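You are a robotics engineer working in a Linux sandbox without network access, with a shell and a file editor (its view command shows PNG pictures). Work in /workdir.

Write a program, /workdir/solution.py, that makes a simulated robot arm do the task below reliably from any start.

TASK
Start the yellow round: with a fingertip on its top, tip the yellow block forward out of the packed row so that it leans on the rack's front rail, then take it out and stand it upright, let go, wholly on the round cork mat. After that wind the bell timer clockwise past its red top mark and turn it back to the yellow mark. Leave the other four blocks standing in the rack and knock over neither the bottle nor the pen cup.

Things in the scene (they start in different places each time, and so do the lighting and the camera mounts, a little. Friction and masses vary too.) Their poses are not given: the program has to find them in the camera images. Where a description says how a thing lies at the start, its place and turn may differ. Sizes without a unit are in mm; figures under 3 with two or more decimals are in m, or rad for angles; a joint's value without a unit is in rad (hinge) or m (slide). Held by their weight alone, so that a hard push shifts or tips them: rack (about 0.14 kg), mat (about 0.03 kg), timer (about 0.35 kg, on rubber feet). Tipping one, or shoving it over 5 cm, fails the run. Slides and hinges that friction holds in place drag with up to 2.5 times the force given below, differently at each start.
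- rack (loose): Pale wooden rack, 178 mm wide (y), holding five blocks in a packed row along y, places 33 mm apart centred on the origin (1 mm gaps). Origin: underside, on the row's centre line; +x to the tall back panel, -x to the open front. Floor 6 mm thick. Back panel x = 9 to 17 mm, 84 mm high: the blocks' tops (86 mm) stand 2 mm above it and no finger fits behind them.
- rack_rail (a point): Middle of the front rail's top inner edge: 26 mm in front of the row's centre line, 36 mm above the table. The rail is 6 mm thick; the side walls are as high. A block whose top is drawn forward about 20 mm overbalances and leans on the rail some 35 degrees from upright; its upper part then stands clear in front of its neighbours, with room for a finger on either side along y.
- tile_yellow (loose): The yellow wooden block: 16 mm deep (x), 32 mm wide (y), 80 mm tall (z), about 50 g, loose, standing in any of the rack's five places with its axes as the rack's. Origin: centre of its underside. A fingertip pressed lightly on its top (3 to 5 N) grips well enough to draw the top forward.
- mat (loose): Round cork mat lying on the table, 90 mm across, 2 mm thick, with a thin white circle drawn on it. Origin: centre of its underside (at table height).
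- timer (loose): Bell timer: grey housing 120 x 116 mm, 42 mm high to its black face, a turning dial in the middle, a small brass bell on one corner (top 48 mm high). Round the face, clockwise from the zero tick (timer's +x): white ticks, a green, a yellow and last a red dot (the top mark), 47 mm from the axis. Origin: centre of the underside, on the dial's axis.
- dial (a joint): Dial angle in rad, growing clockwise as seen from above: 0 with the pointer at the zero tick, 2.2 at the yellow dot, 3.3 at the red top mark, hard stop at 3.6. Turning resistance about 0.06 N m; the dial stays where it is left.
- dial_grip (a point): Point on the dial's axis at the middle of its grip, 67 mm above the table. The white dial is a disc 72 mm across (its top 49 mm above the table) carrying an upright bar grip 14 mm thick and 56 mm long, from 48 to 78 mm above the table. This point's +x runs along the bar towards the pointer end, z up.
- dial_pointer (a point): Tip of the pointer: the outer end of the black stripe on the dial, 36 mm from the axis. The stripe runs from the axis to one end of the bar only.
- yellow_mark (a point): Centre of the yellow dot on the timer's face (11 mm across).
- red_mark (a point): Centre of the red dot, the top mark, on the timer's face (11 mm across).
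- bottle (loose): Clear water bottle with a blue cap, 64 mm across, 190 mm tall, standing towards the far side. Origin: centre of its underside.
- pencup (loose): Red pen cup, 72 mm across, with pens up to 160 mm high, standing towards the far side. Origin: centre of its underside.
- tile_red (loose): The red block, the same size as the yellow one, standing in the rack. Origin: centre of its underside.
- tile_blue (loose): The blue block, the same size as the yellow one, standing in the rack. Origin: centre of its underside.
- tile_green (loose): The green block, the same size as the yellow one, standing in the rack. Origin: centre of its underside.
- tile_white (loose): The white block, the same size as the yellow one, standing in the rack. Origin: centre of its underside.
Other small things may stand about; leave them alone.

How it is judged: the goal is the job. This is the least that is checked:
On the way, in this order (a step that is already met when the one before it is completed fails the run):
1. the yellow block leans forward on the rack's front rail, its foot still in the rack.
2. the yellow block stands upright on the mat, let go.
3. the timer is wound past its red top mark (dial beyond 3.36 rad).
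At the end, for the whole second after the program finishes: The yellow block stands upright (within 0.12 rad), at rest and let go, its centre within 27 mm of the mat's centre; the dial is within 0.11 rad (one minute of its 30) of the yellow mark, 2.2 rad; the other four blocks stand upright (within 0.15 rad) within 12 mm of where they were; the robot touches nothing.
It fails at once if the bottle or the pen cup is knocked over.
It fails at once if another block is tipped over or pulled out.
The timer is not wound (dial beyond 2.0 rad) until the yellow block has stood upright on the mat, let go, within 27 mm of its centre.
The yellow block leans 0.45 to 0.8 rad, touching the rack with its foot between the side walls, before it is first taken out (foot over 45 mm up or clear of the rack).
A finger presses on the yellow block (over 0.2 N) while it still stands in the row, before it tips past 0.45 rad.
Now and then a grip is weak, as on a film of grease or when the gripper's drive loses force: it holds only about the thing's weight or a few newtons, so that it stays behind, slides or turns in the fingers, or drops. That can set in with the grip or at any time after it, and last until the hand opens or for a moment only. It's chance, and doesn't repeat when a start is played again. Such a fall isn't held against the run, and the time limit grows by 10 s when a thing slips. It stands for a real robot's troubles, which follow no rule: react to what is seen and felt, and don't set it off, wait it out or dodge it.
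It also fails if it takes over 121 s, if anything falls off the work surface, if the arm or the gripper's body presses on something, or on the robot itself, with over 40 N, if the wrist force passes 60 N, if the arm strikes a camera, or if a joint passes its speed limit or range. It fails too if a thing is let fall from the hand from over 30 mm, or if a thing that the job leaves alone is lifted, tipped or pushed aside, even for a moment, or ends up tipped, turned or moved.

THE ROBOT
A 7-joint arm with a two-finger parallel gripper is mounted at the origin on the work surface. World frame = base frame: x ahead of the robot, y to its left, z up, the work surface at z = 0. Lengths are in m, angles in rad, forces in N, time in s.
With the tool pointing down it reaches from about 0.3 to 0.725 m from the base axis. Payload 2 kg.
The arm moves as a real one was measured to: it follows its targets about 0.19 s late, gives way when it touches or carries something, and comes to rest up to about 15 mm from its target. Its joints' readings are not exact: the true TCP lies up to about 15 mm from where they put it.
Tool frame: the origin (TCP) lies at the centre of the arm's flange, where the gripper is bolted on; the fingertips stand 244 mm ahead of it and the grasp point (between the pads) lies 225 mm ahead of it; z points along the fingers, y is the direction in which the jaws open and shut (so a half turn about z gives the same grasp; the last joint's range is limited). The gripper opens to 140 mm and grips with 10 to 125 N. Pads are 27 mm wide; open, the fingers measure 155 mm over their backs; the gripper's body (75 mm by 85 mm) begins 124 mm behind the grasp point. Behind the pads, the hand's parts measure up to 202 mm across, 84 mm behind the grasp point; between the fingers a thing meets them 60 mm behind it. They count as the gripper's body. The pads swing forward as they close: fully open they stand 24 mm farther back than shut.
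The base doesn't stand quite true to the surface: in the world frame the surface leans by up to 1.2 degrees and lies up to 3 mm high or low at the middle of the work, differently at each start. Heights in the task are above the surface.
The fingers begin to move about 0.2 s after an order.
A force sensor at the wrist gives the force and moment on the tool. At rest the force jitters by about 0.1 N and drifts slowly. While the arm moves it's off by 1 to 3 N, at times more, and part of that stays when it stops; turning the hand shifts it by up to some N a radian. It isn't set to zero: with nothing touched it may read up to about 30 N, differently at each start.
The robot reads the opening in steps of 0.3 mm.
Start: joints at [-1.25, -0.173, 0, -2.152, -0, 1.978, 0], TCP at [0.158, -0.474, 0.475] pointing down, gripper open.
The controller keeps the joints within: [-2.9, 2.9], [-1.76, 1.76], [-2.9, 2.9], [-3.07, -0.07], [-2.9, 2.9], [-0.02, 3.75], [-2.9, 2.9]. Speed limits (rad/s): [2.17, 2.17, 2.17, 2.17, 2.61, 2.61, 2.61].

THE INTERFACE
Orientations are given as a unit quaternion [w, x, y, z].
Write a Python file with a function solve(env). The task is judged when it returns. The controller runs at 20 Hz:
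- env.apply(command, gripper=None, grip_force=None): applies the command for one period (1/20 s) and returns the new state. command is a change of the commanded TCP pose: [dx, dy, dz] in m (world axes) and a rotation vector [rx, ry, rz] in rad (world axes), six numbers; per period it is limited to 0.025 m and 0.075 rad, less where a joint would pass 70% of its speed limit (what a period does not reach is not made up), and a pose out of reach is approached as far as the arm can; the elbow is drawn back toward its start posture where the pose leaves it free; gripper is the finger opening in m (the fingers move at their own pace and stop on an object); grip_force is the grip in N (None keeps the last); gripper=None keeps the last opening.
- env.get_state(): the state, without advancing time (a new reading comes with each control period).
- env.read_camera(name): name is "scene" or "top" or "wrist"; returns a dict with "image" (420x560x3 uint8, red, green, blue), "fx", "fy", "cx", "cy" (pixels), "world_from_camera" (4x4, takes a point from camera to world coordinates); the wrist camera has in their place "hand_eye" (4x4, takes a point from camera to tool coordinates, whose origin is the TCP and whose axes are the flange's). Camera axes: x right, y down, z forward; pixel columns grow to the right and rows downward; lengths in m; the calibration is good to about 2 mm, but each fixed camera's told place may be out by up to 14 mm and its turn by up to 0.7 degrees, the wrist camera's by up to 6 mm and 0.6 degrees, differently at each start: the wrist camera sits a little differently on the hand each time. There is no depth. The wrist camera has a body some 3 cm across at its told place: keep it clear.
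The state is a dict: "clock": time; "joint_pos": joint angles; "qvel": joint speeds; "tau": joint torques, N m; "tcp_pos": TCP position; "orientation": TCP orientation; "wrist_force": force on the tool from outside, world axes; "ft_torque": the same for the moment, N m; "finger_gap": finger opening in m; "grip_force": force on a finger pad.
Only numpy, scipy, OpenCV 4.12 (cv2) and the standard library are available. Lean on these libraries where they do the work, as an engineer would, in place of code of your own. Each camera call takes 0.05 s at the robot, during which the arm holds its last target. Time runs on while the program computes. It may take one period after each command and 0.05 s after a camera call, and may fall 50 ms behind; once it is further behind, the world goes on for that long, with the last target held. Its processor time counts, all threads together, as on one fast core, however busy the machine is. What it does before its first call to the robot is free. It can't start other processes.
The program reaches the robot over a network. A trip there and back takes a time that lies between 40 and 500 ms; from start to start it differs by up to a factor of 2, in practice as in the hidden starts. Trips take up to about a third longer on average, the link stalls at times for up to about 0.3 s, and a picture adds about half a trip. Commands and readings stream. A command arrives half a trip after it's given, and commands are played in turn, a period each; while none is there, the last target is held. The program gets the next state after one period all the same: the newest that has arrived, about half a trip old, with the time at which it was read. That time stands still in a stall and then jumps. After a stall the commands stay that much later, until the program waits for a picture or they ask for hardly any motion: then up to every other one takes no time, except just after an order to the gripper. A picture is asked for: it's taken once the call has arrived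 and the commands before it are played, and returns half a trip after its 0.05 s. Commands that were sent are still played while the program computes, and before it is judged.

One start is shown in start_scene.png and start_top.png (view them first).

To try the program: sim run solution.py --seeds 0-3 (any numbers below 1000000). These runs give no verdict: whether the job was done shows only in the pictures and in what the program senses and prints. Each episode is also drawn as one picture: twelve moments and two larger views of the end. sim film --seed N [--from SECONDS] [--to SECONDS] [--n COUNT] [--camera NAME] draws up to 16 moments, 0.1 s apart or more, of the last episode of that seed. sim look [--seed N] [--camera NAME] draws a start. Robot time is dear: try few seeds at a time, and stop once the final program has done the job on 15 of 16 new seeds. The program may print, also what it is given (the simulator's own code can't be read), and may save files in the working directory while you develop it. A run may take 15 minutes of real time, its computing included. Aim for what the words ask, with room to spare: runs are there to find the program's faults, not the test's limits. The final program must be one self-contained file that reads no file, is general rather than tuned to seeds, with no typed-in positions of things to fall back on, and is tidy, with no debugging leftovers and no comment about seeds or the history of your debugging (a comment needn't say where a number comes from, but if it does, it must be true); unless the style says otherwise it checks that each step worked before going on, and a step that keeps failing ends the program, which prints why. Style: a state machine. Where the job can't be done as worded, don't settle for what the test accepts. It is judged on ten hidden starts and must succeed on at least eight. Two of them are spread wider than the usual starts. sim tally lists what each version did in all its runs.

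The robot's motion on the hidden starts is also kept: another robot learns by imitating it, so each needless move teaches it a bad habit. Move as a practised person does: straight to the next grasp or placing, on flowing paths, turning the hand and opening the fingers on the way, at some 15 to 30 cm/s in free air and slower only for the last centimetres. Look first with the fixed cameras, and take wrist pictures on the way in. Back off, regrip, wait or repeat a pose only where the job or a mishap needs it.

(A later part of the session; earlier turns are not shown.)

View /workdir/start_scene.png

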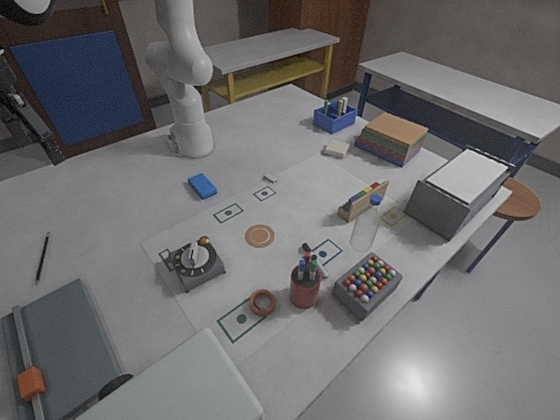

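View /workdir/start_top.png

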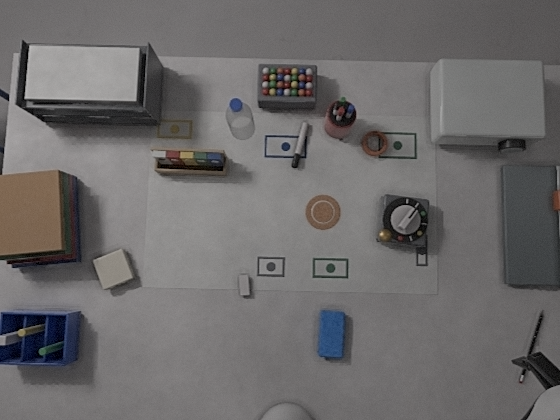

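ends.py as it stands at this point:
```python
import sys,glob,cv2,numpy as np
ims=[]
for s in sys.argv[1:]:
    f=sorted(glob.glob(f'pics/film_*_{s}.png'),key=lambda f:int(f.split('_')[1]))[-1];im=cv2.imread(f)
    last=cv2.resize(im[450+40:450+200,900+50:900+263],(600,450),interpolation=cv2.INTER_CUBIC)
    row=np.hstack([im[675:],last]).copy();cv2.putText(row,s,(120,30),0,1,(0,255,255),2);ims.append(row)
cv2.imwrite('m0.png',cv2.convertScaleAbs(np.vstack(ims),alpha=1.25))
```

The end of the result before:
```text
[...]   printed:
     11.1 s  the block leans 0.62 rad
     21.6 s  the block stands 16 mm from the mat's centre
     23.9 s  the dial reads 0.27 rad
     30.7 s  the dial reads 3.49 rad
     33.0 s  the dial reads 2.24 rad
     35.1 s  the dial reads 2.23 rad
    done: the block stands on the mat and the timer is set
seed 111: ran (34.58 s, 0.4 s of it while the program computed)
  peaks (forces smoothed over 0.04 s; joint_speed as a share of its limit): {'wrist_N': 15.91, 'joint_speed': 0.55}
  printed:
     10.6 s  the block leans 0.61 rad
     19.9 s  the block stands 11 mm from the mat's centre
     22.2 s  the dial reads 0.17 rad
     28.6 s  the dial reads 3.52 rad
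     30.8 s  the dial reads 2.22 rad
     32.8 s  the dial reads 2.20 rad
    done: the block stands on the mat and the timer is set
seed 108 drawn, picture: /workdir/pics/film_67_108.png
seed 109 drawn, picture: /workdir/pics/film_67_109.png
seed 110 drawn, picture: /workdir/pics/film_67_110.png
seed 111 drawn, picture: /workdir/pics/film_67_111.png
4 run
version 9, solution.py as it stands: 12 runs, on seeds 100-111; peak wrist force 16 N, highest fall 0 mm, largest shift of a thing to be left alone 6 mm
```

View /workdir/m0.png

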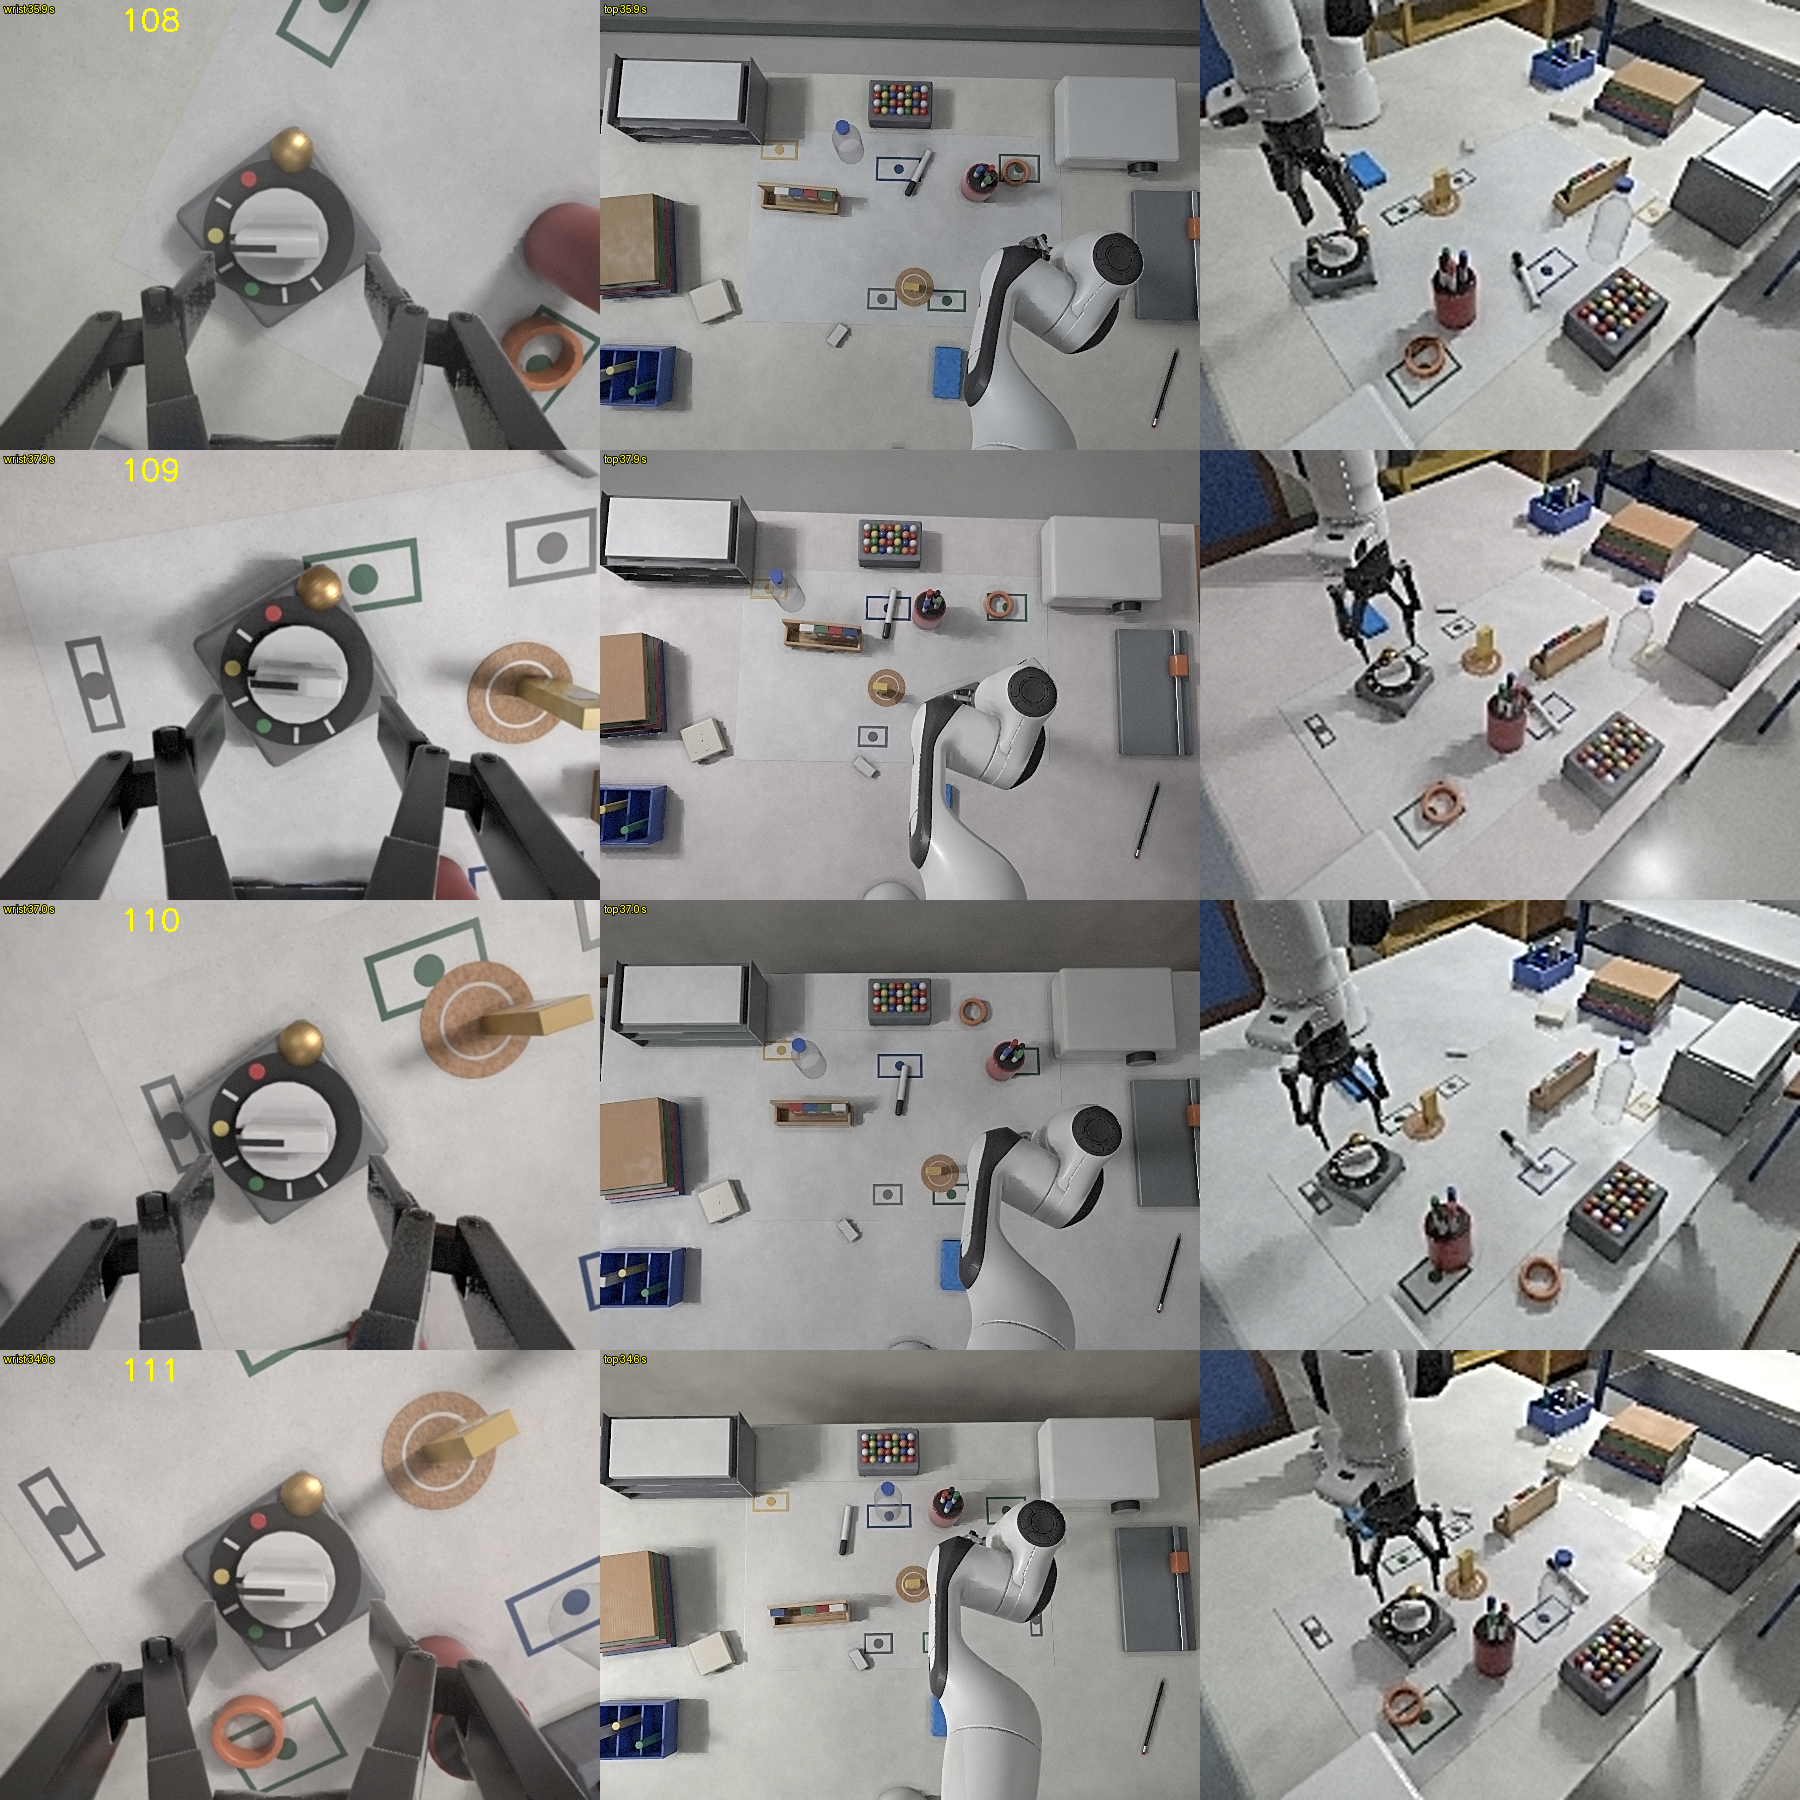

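```bash
cd /workdir && for s in 108 109 110 111; do sim film --seed $s --camera top --n 2; done; ls -t pics | head -5; python3 -c "
import cv2,glob,os
for f in sorted(glob.glob('pics/*'),key=os.path.getmtime)[-4:]: print(f,cv2.imread(f).shape)"
```

```text
picture: /workdir/pics/part_4_108.png
picture: /workdir/pics/part_5_109.png
picture: /workdir/pics/part_6_110.png
picture: /workdir/pics/part_7_111.png
part_7_111.png
part_6_110.png
part_5_109.png
part_4_108.png
film_67_111.png
pics/part_4_108.png (450, 1200, 3)
pics/part_5_109.png (450, 1200, 3)
pics/part_6_110.png (450, 1200, 3)
pics/part_7_111.png (450, 1200, 3)
```

```bash
cd /workdir && python3 -c "
import cv2,numpy as np
R=[]
for k,s in enumerate((108,109,110,111)):
    im=cv2.imread(f'pics/part_{4+k}_{s}.png');a,b=im[90:350,130:470],im[90:350,730:1070]
    d=cv2.convertScaleAbs(cv2.GaussianBlur(cv2.absdiff(a,b),(0,0),.7),alpha=5)
    R.append(cv2.resize(np.hstack([a,b,d]),None,fx=1.7,fy=1.7,interpolation=cv2.INTER_CUBIC))
cv2.imwrite('m0.png',np.vstack(R))"
```

View /workdir/m0.png

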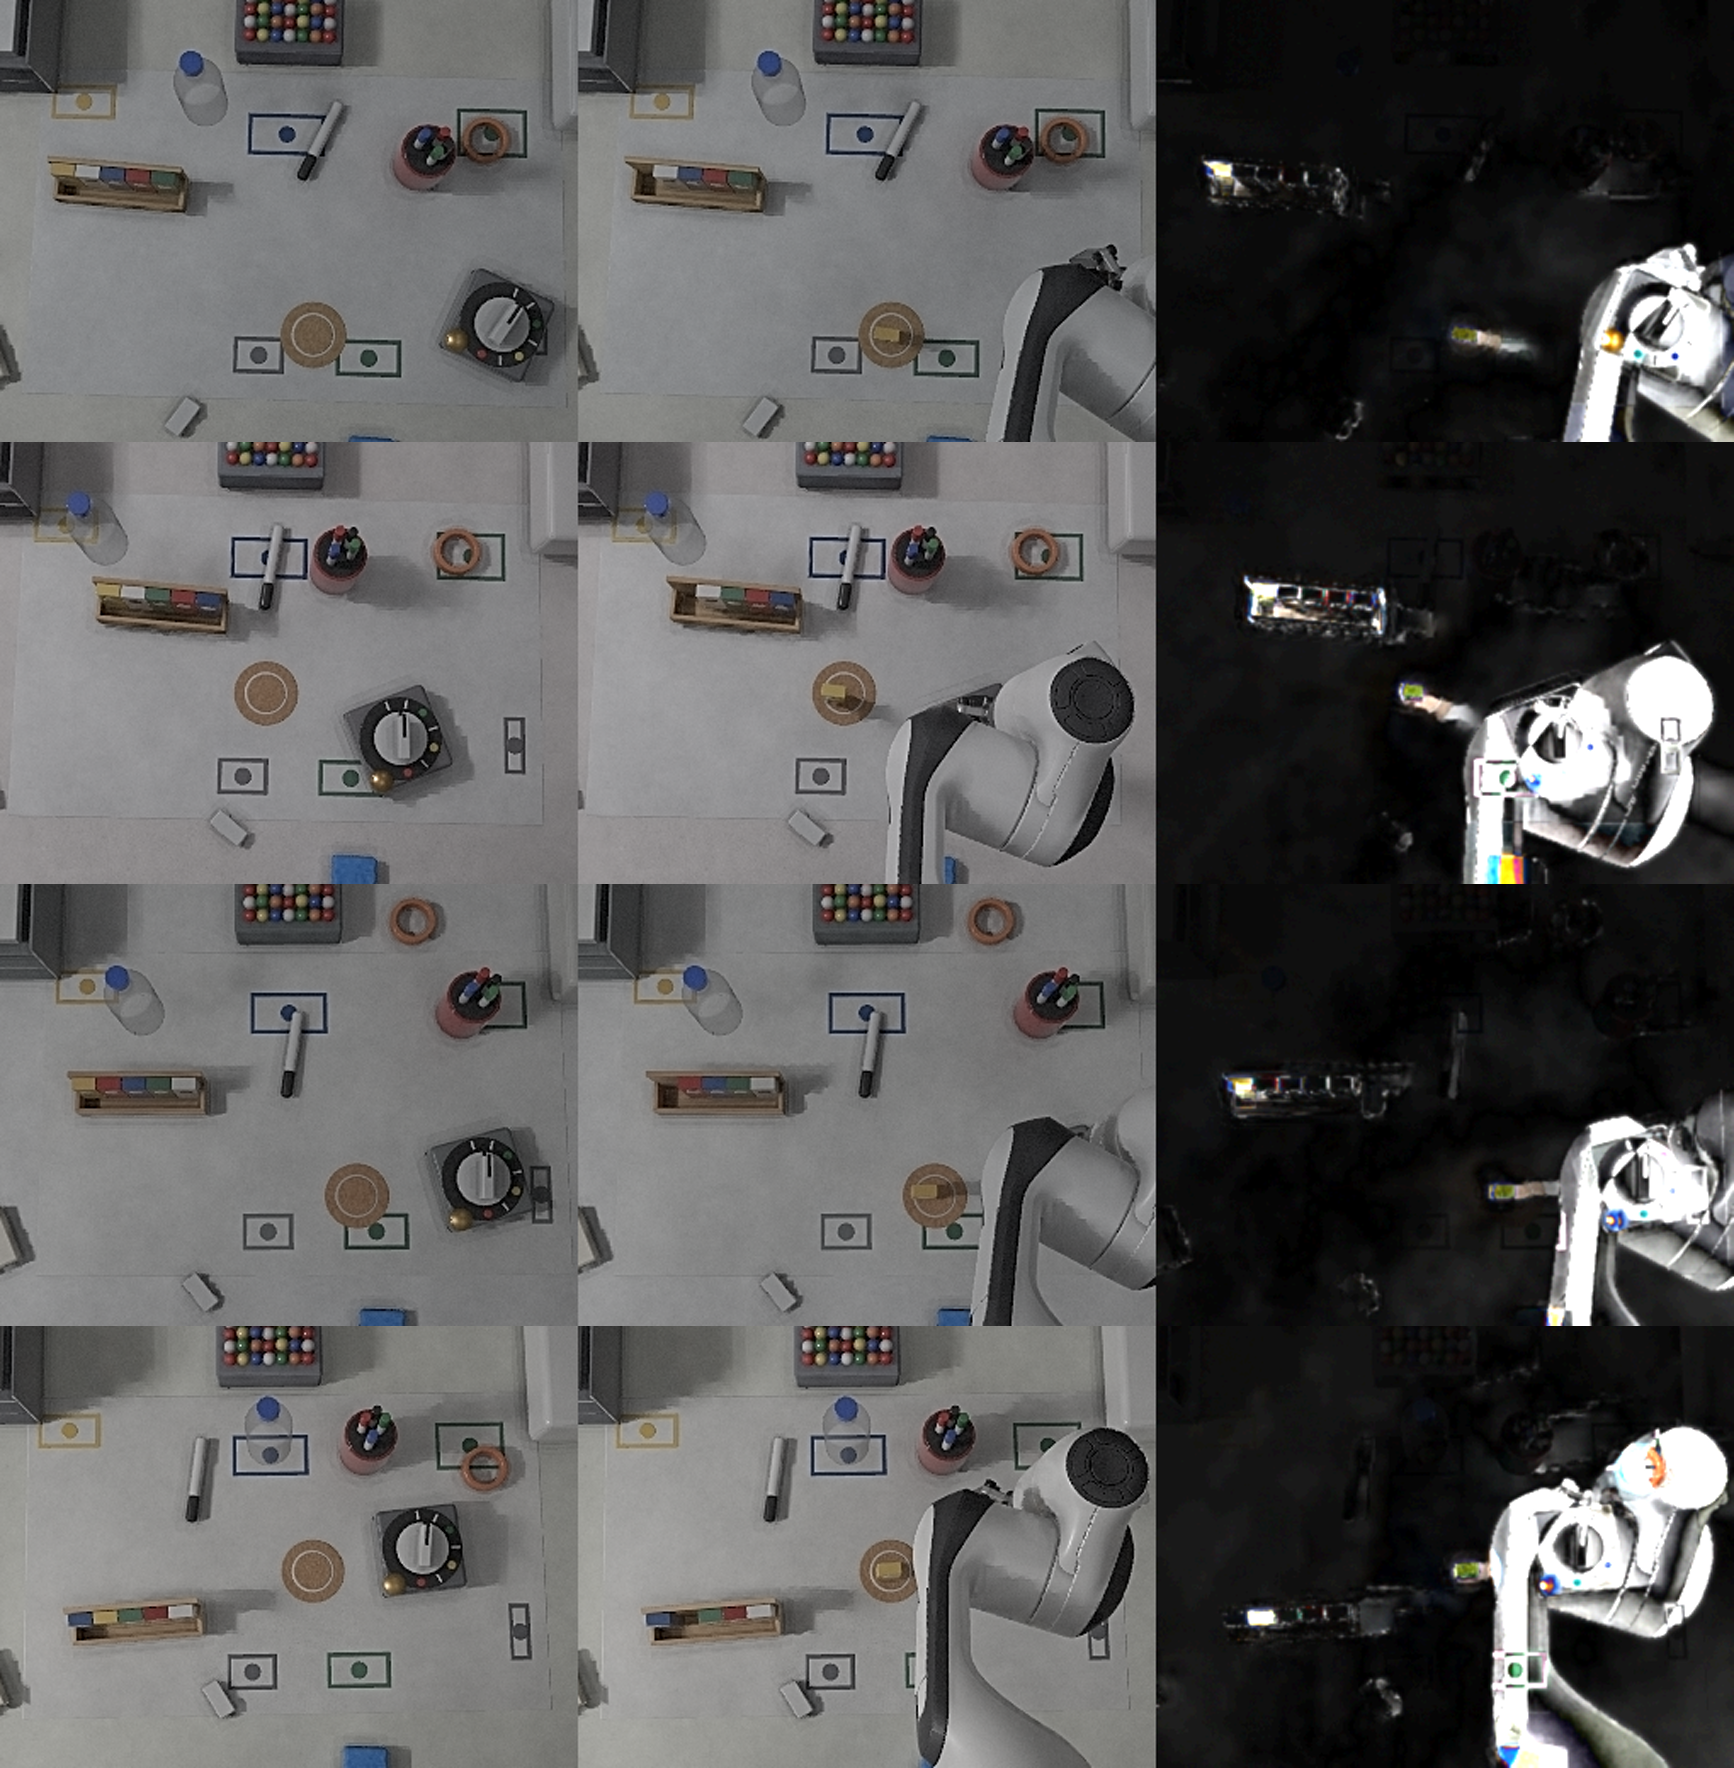

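```bash
cd /workdir && sim run solution.py --seeds 112-115 | tee log_F4.txt | grep -v "s  [a-z_]*$"; sim tally | tail -1; python3 ends.py 112 113 114 115
```

View /workdir/m0.png

```text
seed 112: ran (39.85 s, 0.78 s of it while the program computed)
  peaks (forces smoothed over 0.04 s; joint_speed as a share of its limit): {'wrist_N': 13.24, 'joint_speed': 0.46}
  printed:
     11.5 s  the block leans 0.61 rad
     21.7 s  the block stands 15 mm from the mat's centre
     23.9 s  the dial reads 0.61 rad
     31.2 s  the dial reads 3.24 rad
     32.5 s  the dial reads 3.46 rad
     34.8 s  the dial reads 2.31 rad
     35.9 s  the dial reads 2.22 rad
     38.0 s  the dial reads 2.22 rad
    done: the block stands on the mat and the timer is set
seed 113: ran (33.36 s, 0.55 s of it while the program computed)
  peaks (forces smoothed over 0.04 s; joint_speed as a share of its limit): {'wrist_N': 16.5, 'joint_speed': 0.55}
  printed:
     10.0 s  the block leans 0.63 rad
     19.5 s  the block stands 7 mm from the mat's centre
     21.4 s  the dial reads 0.32 rad
     27.7 s  the dial reads 3.49 rad
     29.8 s  the dial reads 2.23 rad
     31.6 s  the dial reads 2.21 rad
    done: the block stands on the mat and the timer is set
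seed 114: ran (32.87 s, 0.73 s of it while the program computed)
  peaks (forces smoothed over 0.04 s; joint_speed as a share of its limit): {'wrist_N': 13.91, 'joint_speed': 0.54}
  printed:
     10.1 s  the block leans 0.63 rad
     18.8 s  the block stands 3 mm from the mat's centre
     20.7 s  the dial reads 0.27 rad
     27.1 s  the dial reads 3.53 rad
     29.3 s  the dial reads 2.22 rad
     31.1 s  the dial reads 2.21 rad
    done: the block stands on the mat and the timer is set
seed 115: ran (34.68 s, 0.51 s of it while the program computed)
  peaks (forces smoothed over 0.04 s; joint_speed as a share of its limit): {'wrist_N': 14.42, 'joint_speed': 0.55}
  printed:
     10.8 s  the block leans 0.62 rad
     20.3 s  the block stands 4 mm from the mat's centre
     22.7 s  the dial reads 0.27 rad
     29.0 s  the dial reads 3.45 rad
     31.1 s  the dial reads 2.22 rad
     32.9 s  the dial reads 2.20 rad
    done: the block stands on the mat and the timer is set
seed 112 drawn, picture: /workdir/pics/film_71_112.png
seed 113 drawn, picture: /workdir/pics/film_71_113.png
seed 114 drawn, picture: /workdir/pics/film_71_114.png
seed 115 drawn, picture: /workdir/pics/film_71_115.png
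4 run
version 9, solution.py as it stands: 16 runs, on seeds 100-115; peak wrist force 16 N, highest fall 0 mm, largest shift of a thing to be left alone 8 mm
```

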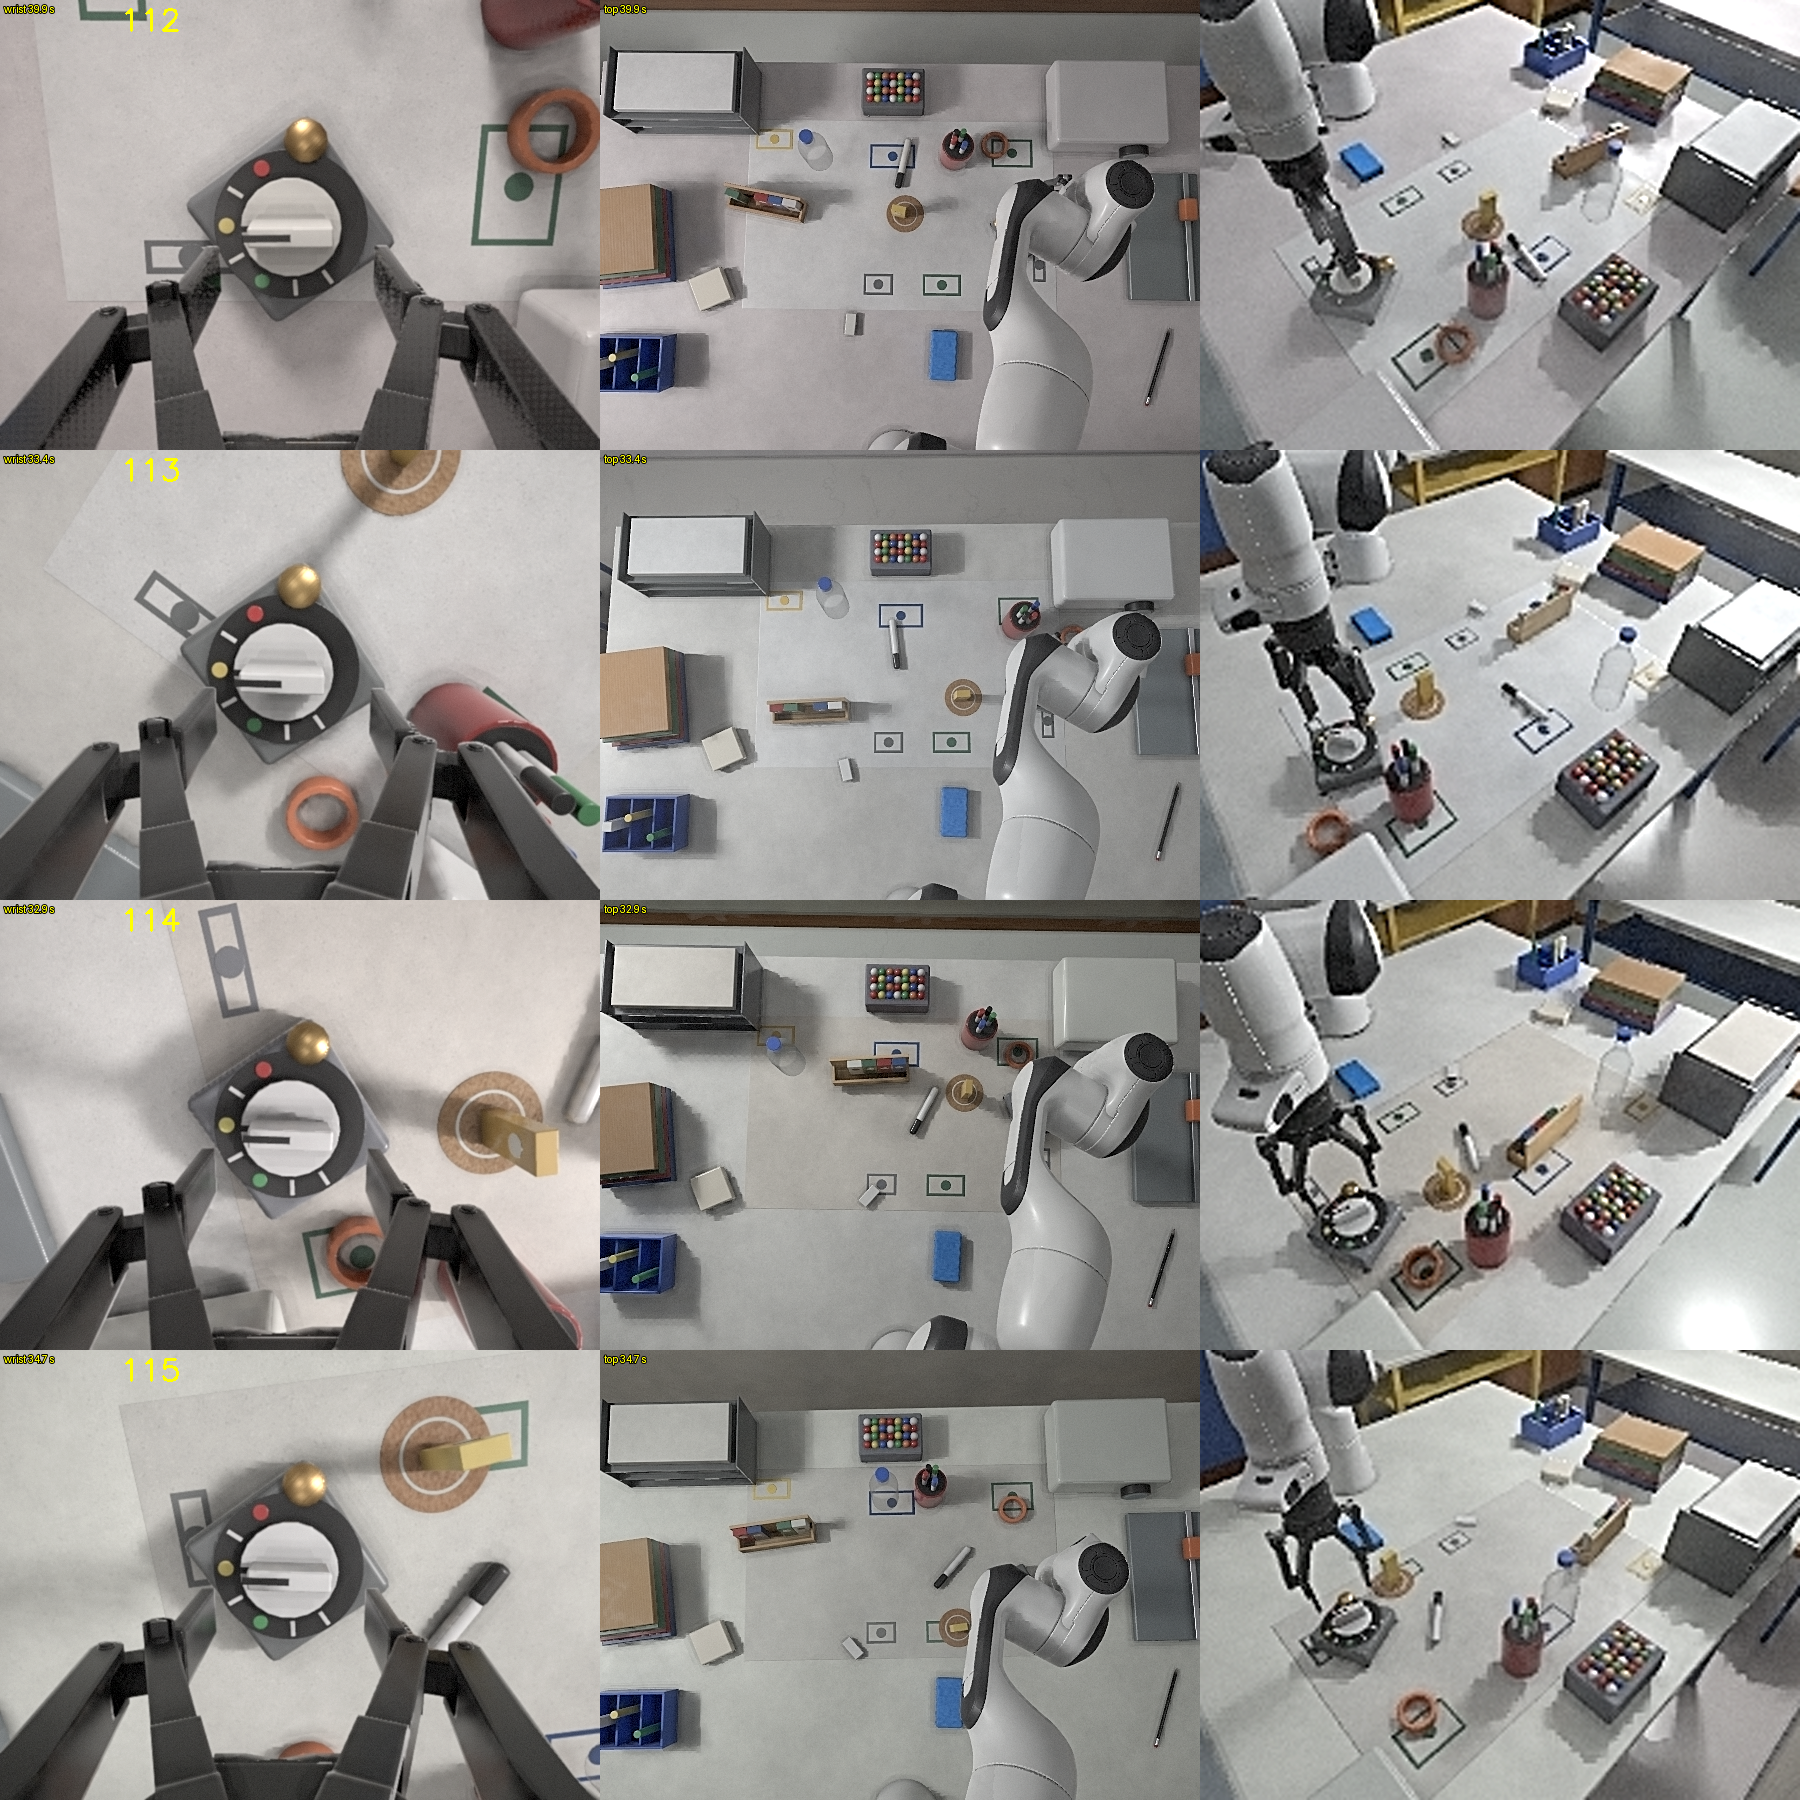

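```bash
cd /workdir && for s in 112 113 114 115; do sim film --seed $s --camera top --n 2; done; python3 -c "
import cv2,numpy as np,glob
R=[]
for s,(x,y) in zip((112,113,114,115),((166,202),(208,260),(270,170),(175,183))):
    im=cv2.imread(sorted(glob.glob(f'pics/part_*_{s}.png'))[-1]);a,b=im[y-30:y+30,x-55:x+55],im[y-30:y+30,x+545:x+655]
    R.append(cv2.resize(cv2.convertScaleAbs(np.hstack([a,b,cv2.absdiff(a,b)*2]),alpha=1.5),None,fx=5,fy=5,interpolation=cv2.INTER_CUBIC))
cv2.imwrite('m0.png',np.vstack(R))"; sim film --seed 112 --camera wrist --from 7 --to 17 --n 16
```

View /workdir/m0.png

```text
picture: /workdir/pics/part_8_112.png
picture: /workdir/pics/part_9_113.png
picture: /workdir/pics/part_10_114.png
picture: /workdir/pics/part_11_115.png
picture: /workdir/pics/part_12_112.png
```

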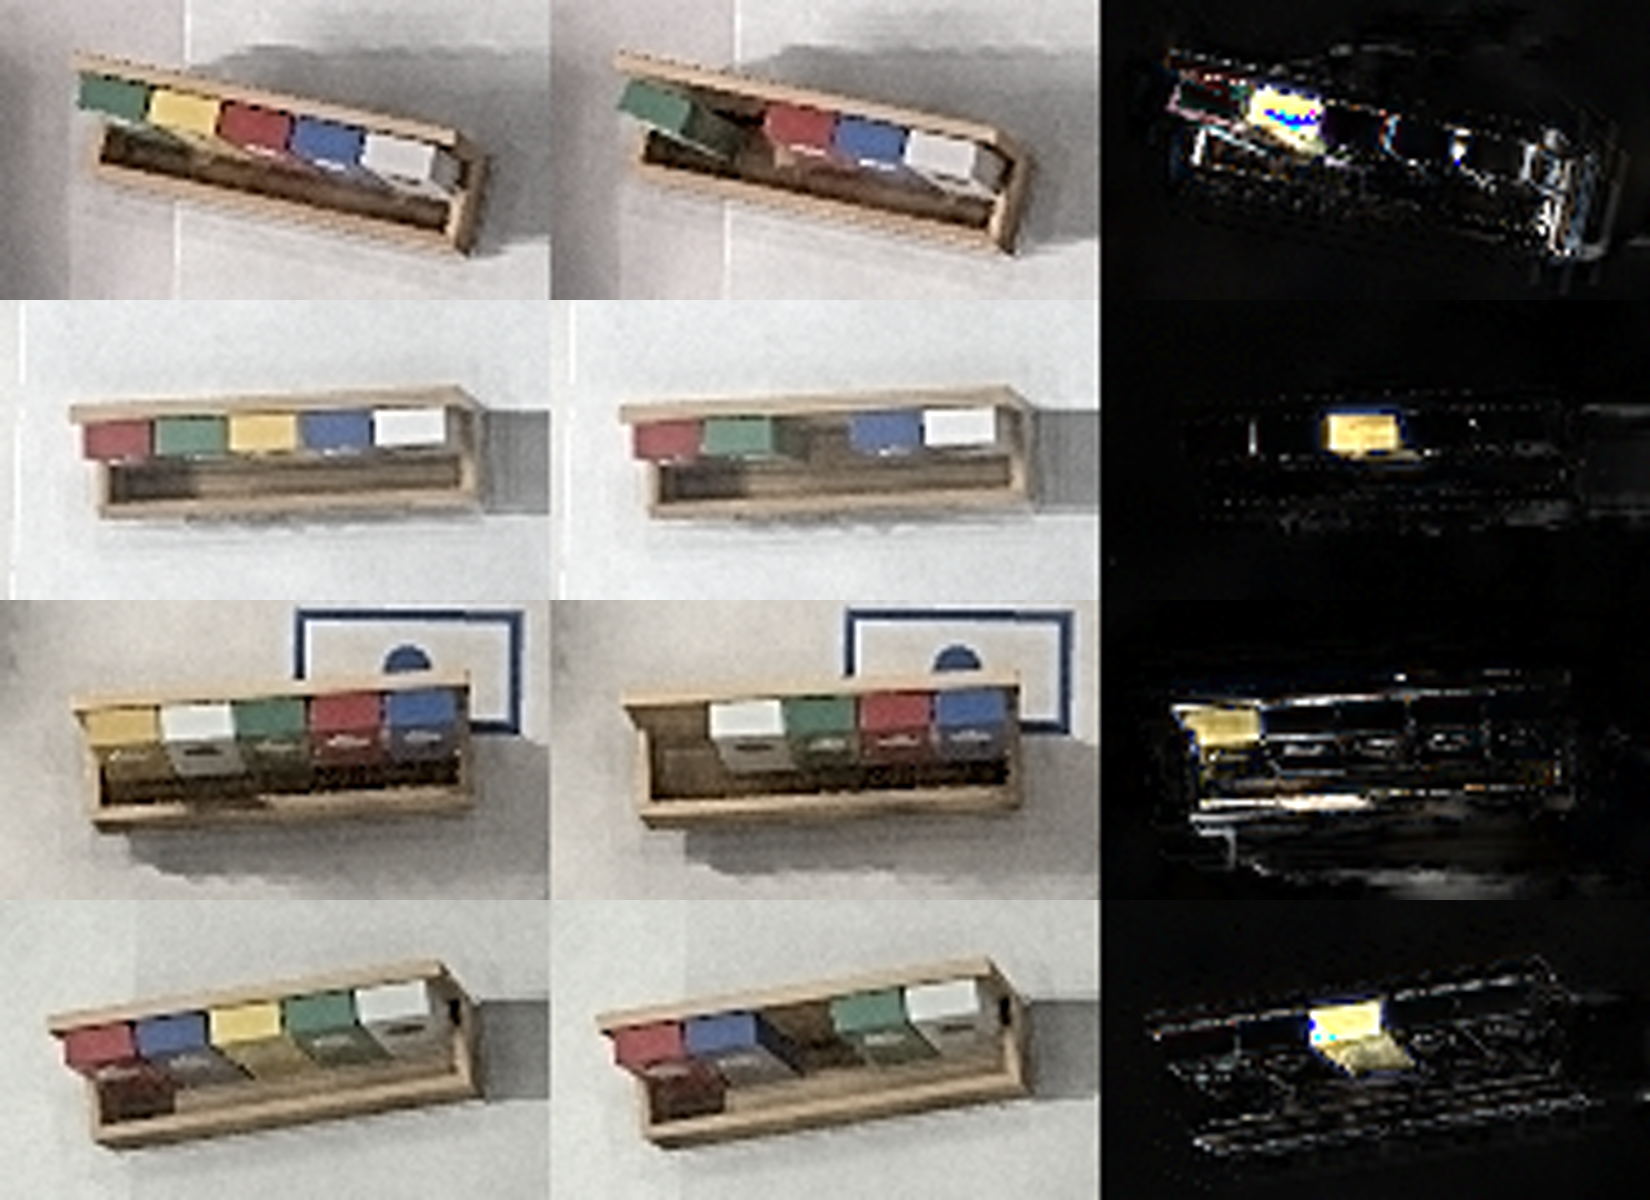

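View /workdir/pics/part_12_112.png

```bash
cd /workdir && cat lift.py; grep -B2 -A16 "^seed 112: " log_F4.txt; python3 lift.py f
```

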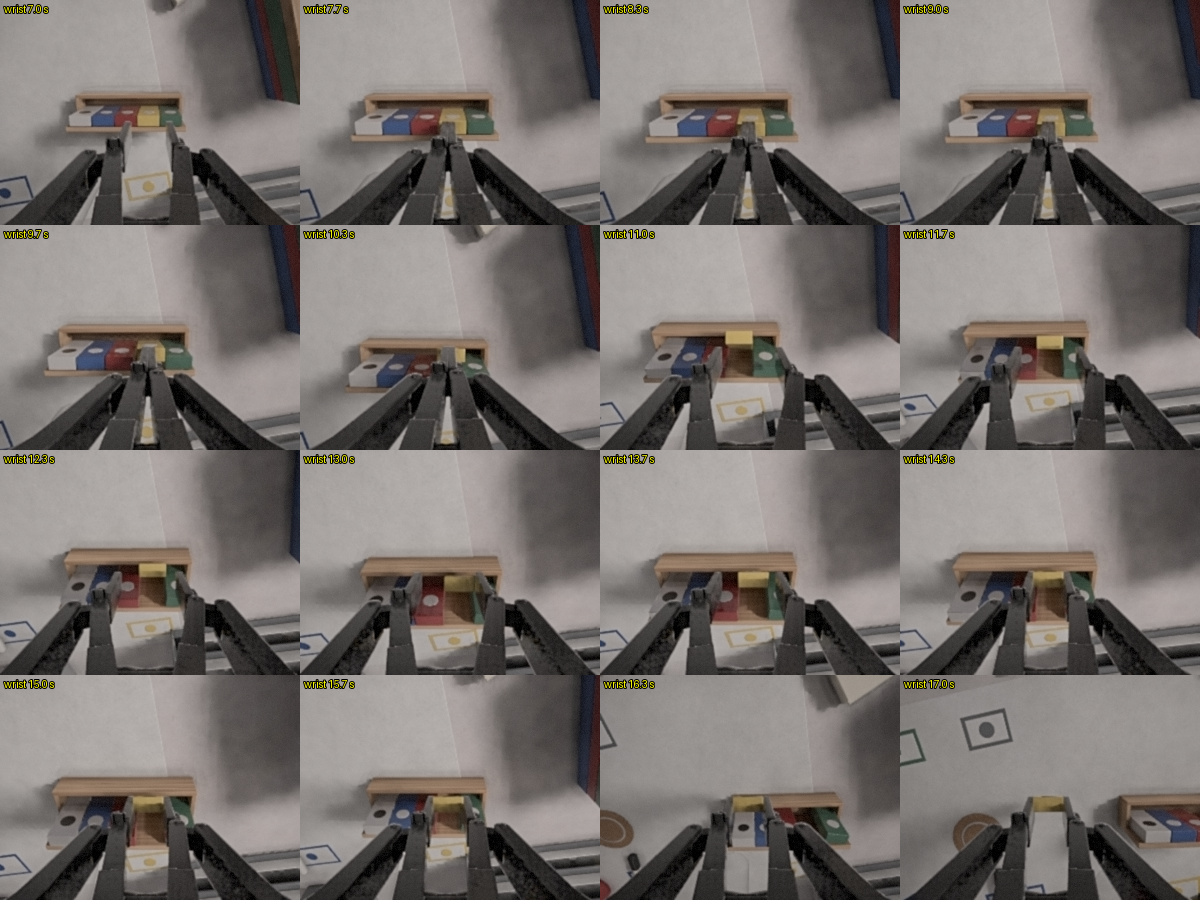

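```text
import sys,re,glob
from an import *
# closest approach of the carried block's corners to the neighbours' faces, from the measured hand poses
t=open(f'log_{sys.argv[1]}.txt').read()
for blk in re.split(r'(?m)^(?=seed \d+:)',t):
    m=re.match(r'seed (\d+):.*?rack \[(.*?)\] \[.*?\] (\d).*?touch (\S+).*?lean \[(.*?)\].*?([\d.]+) s  carry_block.*?held \[(.*?)\]',blk,re.S)
    if not m: continue
    f=lambda x:np.array(x.split(),float);rk=f(m[2])+f(m[5]);rk[2]+=float(m[4]);R=np.linalg.inv(S.placed(rk));B=S.placed(f(m[7]));y0=S.SLOTS[int(m[3])];t0=float(m[6])
    inslot=0;out=1;rail=1
    for l in load(f'{sys.argv[1]}_{m[1]}')['log']:
        s=l[2]
        if t0<s['clock']<t0+4.5 and abs(s['finger_gap']-.032)<.003:
            H=S.frame(s['tcp_pos'],Rot.from_quat(s['orientation'],scalar_first=True).as_matrix())@np.linalg.inv(S.FLANGE)
            C=S.transform(R@H@B,S.CORNERS);dy=C[::2,1].mean()-y0
            if C[:,0].max()>-.008 and abs(dy)<.02: inslot=max(inslot,dy,key=abs)
            if abs(dy)>.008 and abs(C[:,1]).min()<.09 and C[:,2].min()<.086 and C[:,0].min()<.017: out=min(out,-.008-C[:,0].max())
            if abs(dy)>.008 and abs(C[:,1]).min()<.09 and C[::2,0].max()>-.034: rail=min(rail,C[:,2].min()-.036)
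    print(m[1],'side drift in slot %.1f mm, clear of row %.0f, over rail %.0f'%(inslot*1e3,out*1e3,rail*1e3))
seed 112: ran (39.85 s, 0.78 s of it while the program computed)
  peaks (forces smoothed over 0.04 s; joint_speed as a share of its limit): {'wrist_N': 13.24, 'joint_speed': 0.46}
  printed:
      0.0 s  survey
      1.1 s  approach_rack
      6.1 s  tip_block
     10.9 s  check_slot
     11.5 s  the block leans 0.61 rad
     11.5 s  grasp_block
     14.2 s  carry_block
     17.6 s  stand_block
     21.1 s  check_block
     21.7 s  the block stands 15 mm from the mat's centre
     21.7 s  approach_timer
     23.9 s  the dial reads 0.61 rad
     23.9 s  grasp_dial
     27.6 s  wind_dial
7 side drift in slot 5.6 mm, clear of row 43, over rail 1000
8 side drift in slot 1.9 mm, clear of row 26, over rail 27
9 side drift in slot 1.7 mm, clear of row 46, over rail 1000
```

```bash
cd /workdir && rm -f solution_dbg.py && sim tally | tail -1 && grep -n "^import\|^from" solution.py && cat log_F?.txt | grep -c "^    done" && cat log_F?.txt | grep -c "regain_block\|search_block\|stopped"
```

```text
version 9, solution.py as it stands: 16 runs, on seeds 100-115; peak wrist force 16 N, highest fall 0 mm, largest shift of a thing to be left alone 8 mm
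7:import itertools
8:from collections import Counter, deque
9:from typing import NamedTuple
11:import cv2
12:import numpy as np
13:from scipy.interpolate import make_interp_spline
14:from scipy.ndimage import convolve1d
15:from scipy.optimize import least_squares
16:from scipy.spatial.transform import Rotation
16
0
```

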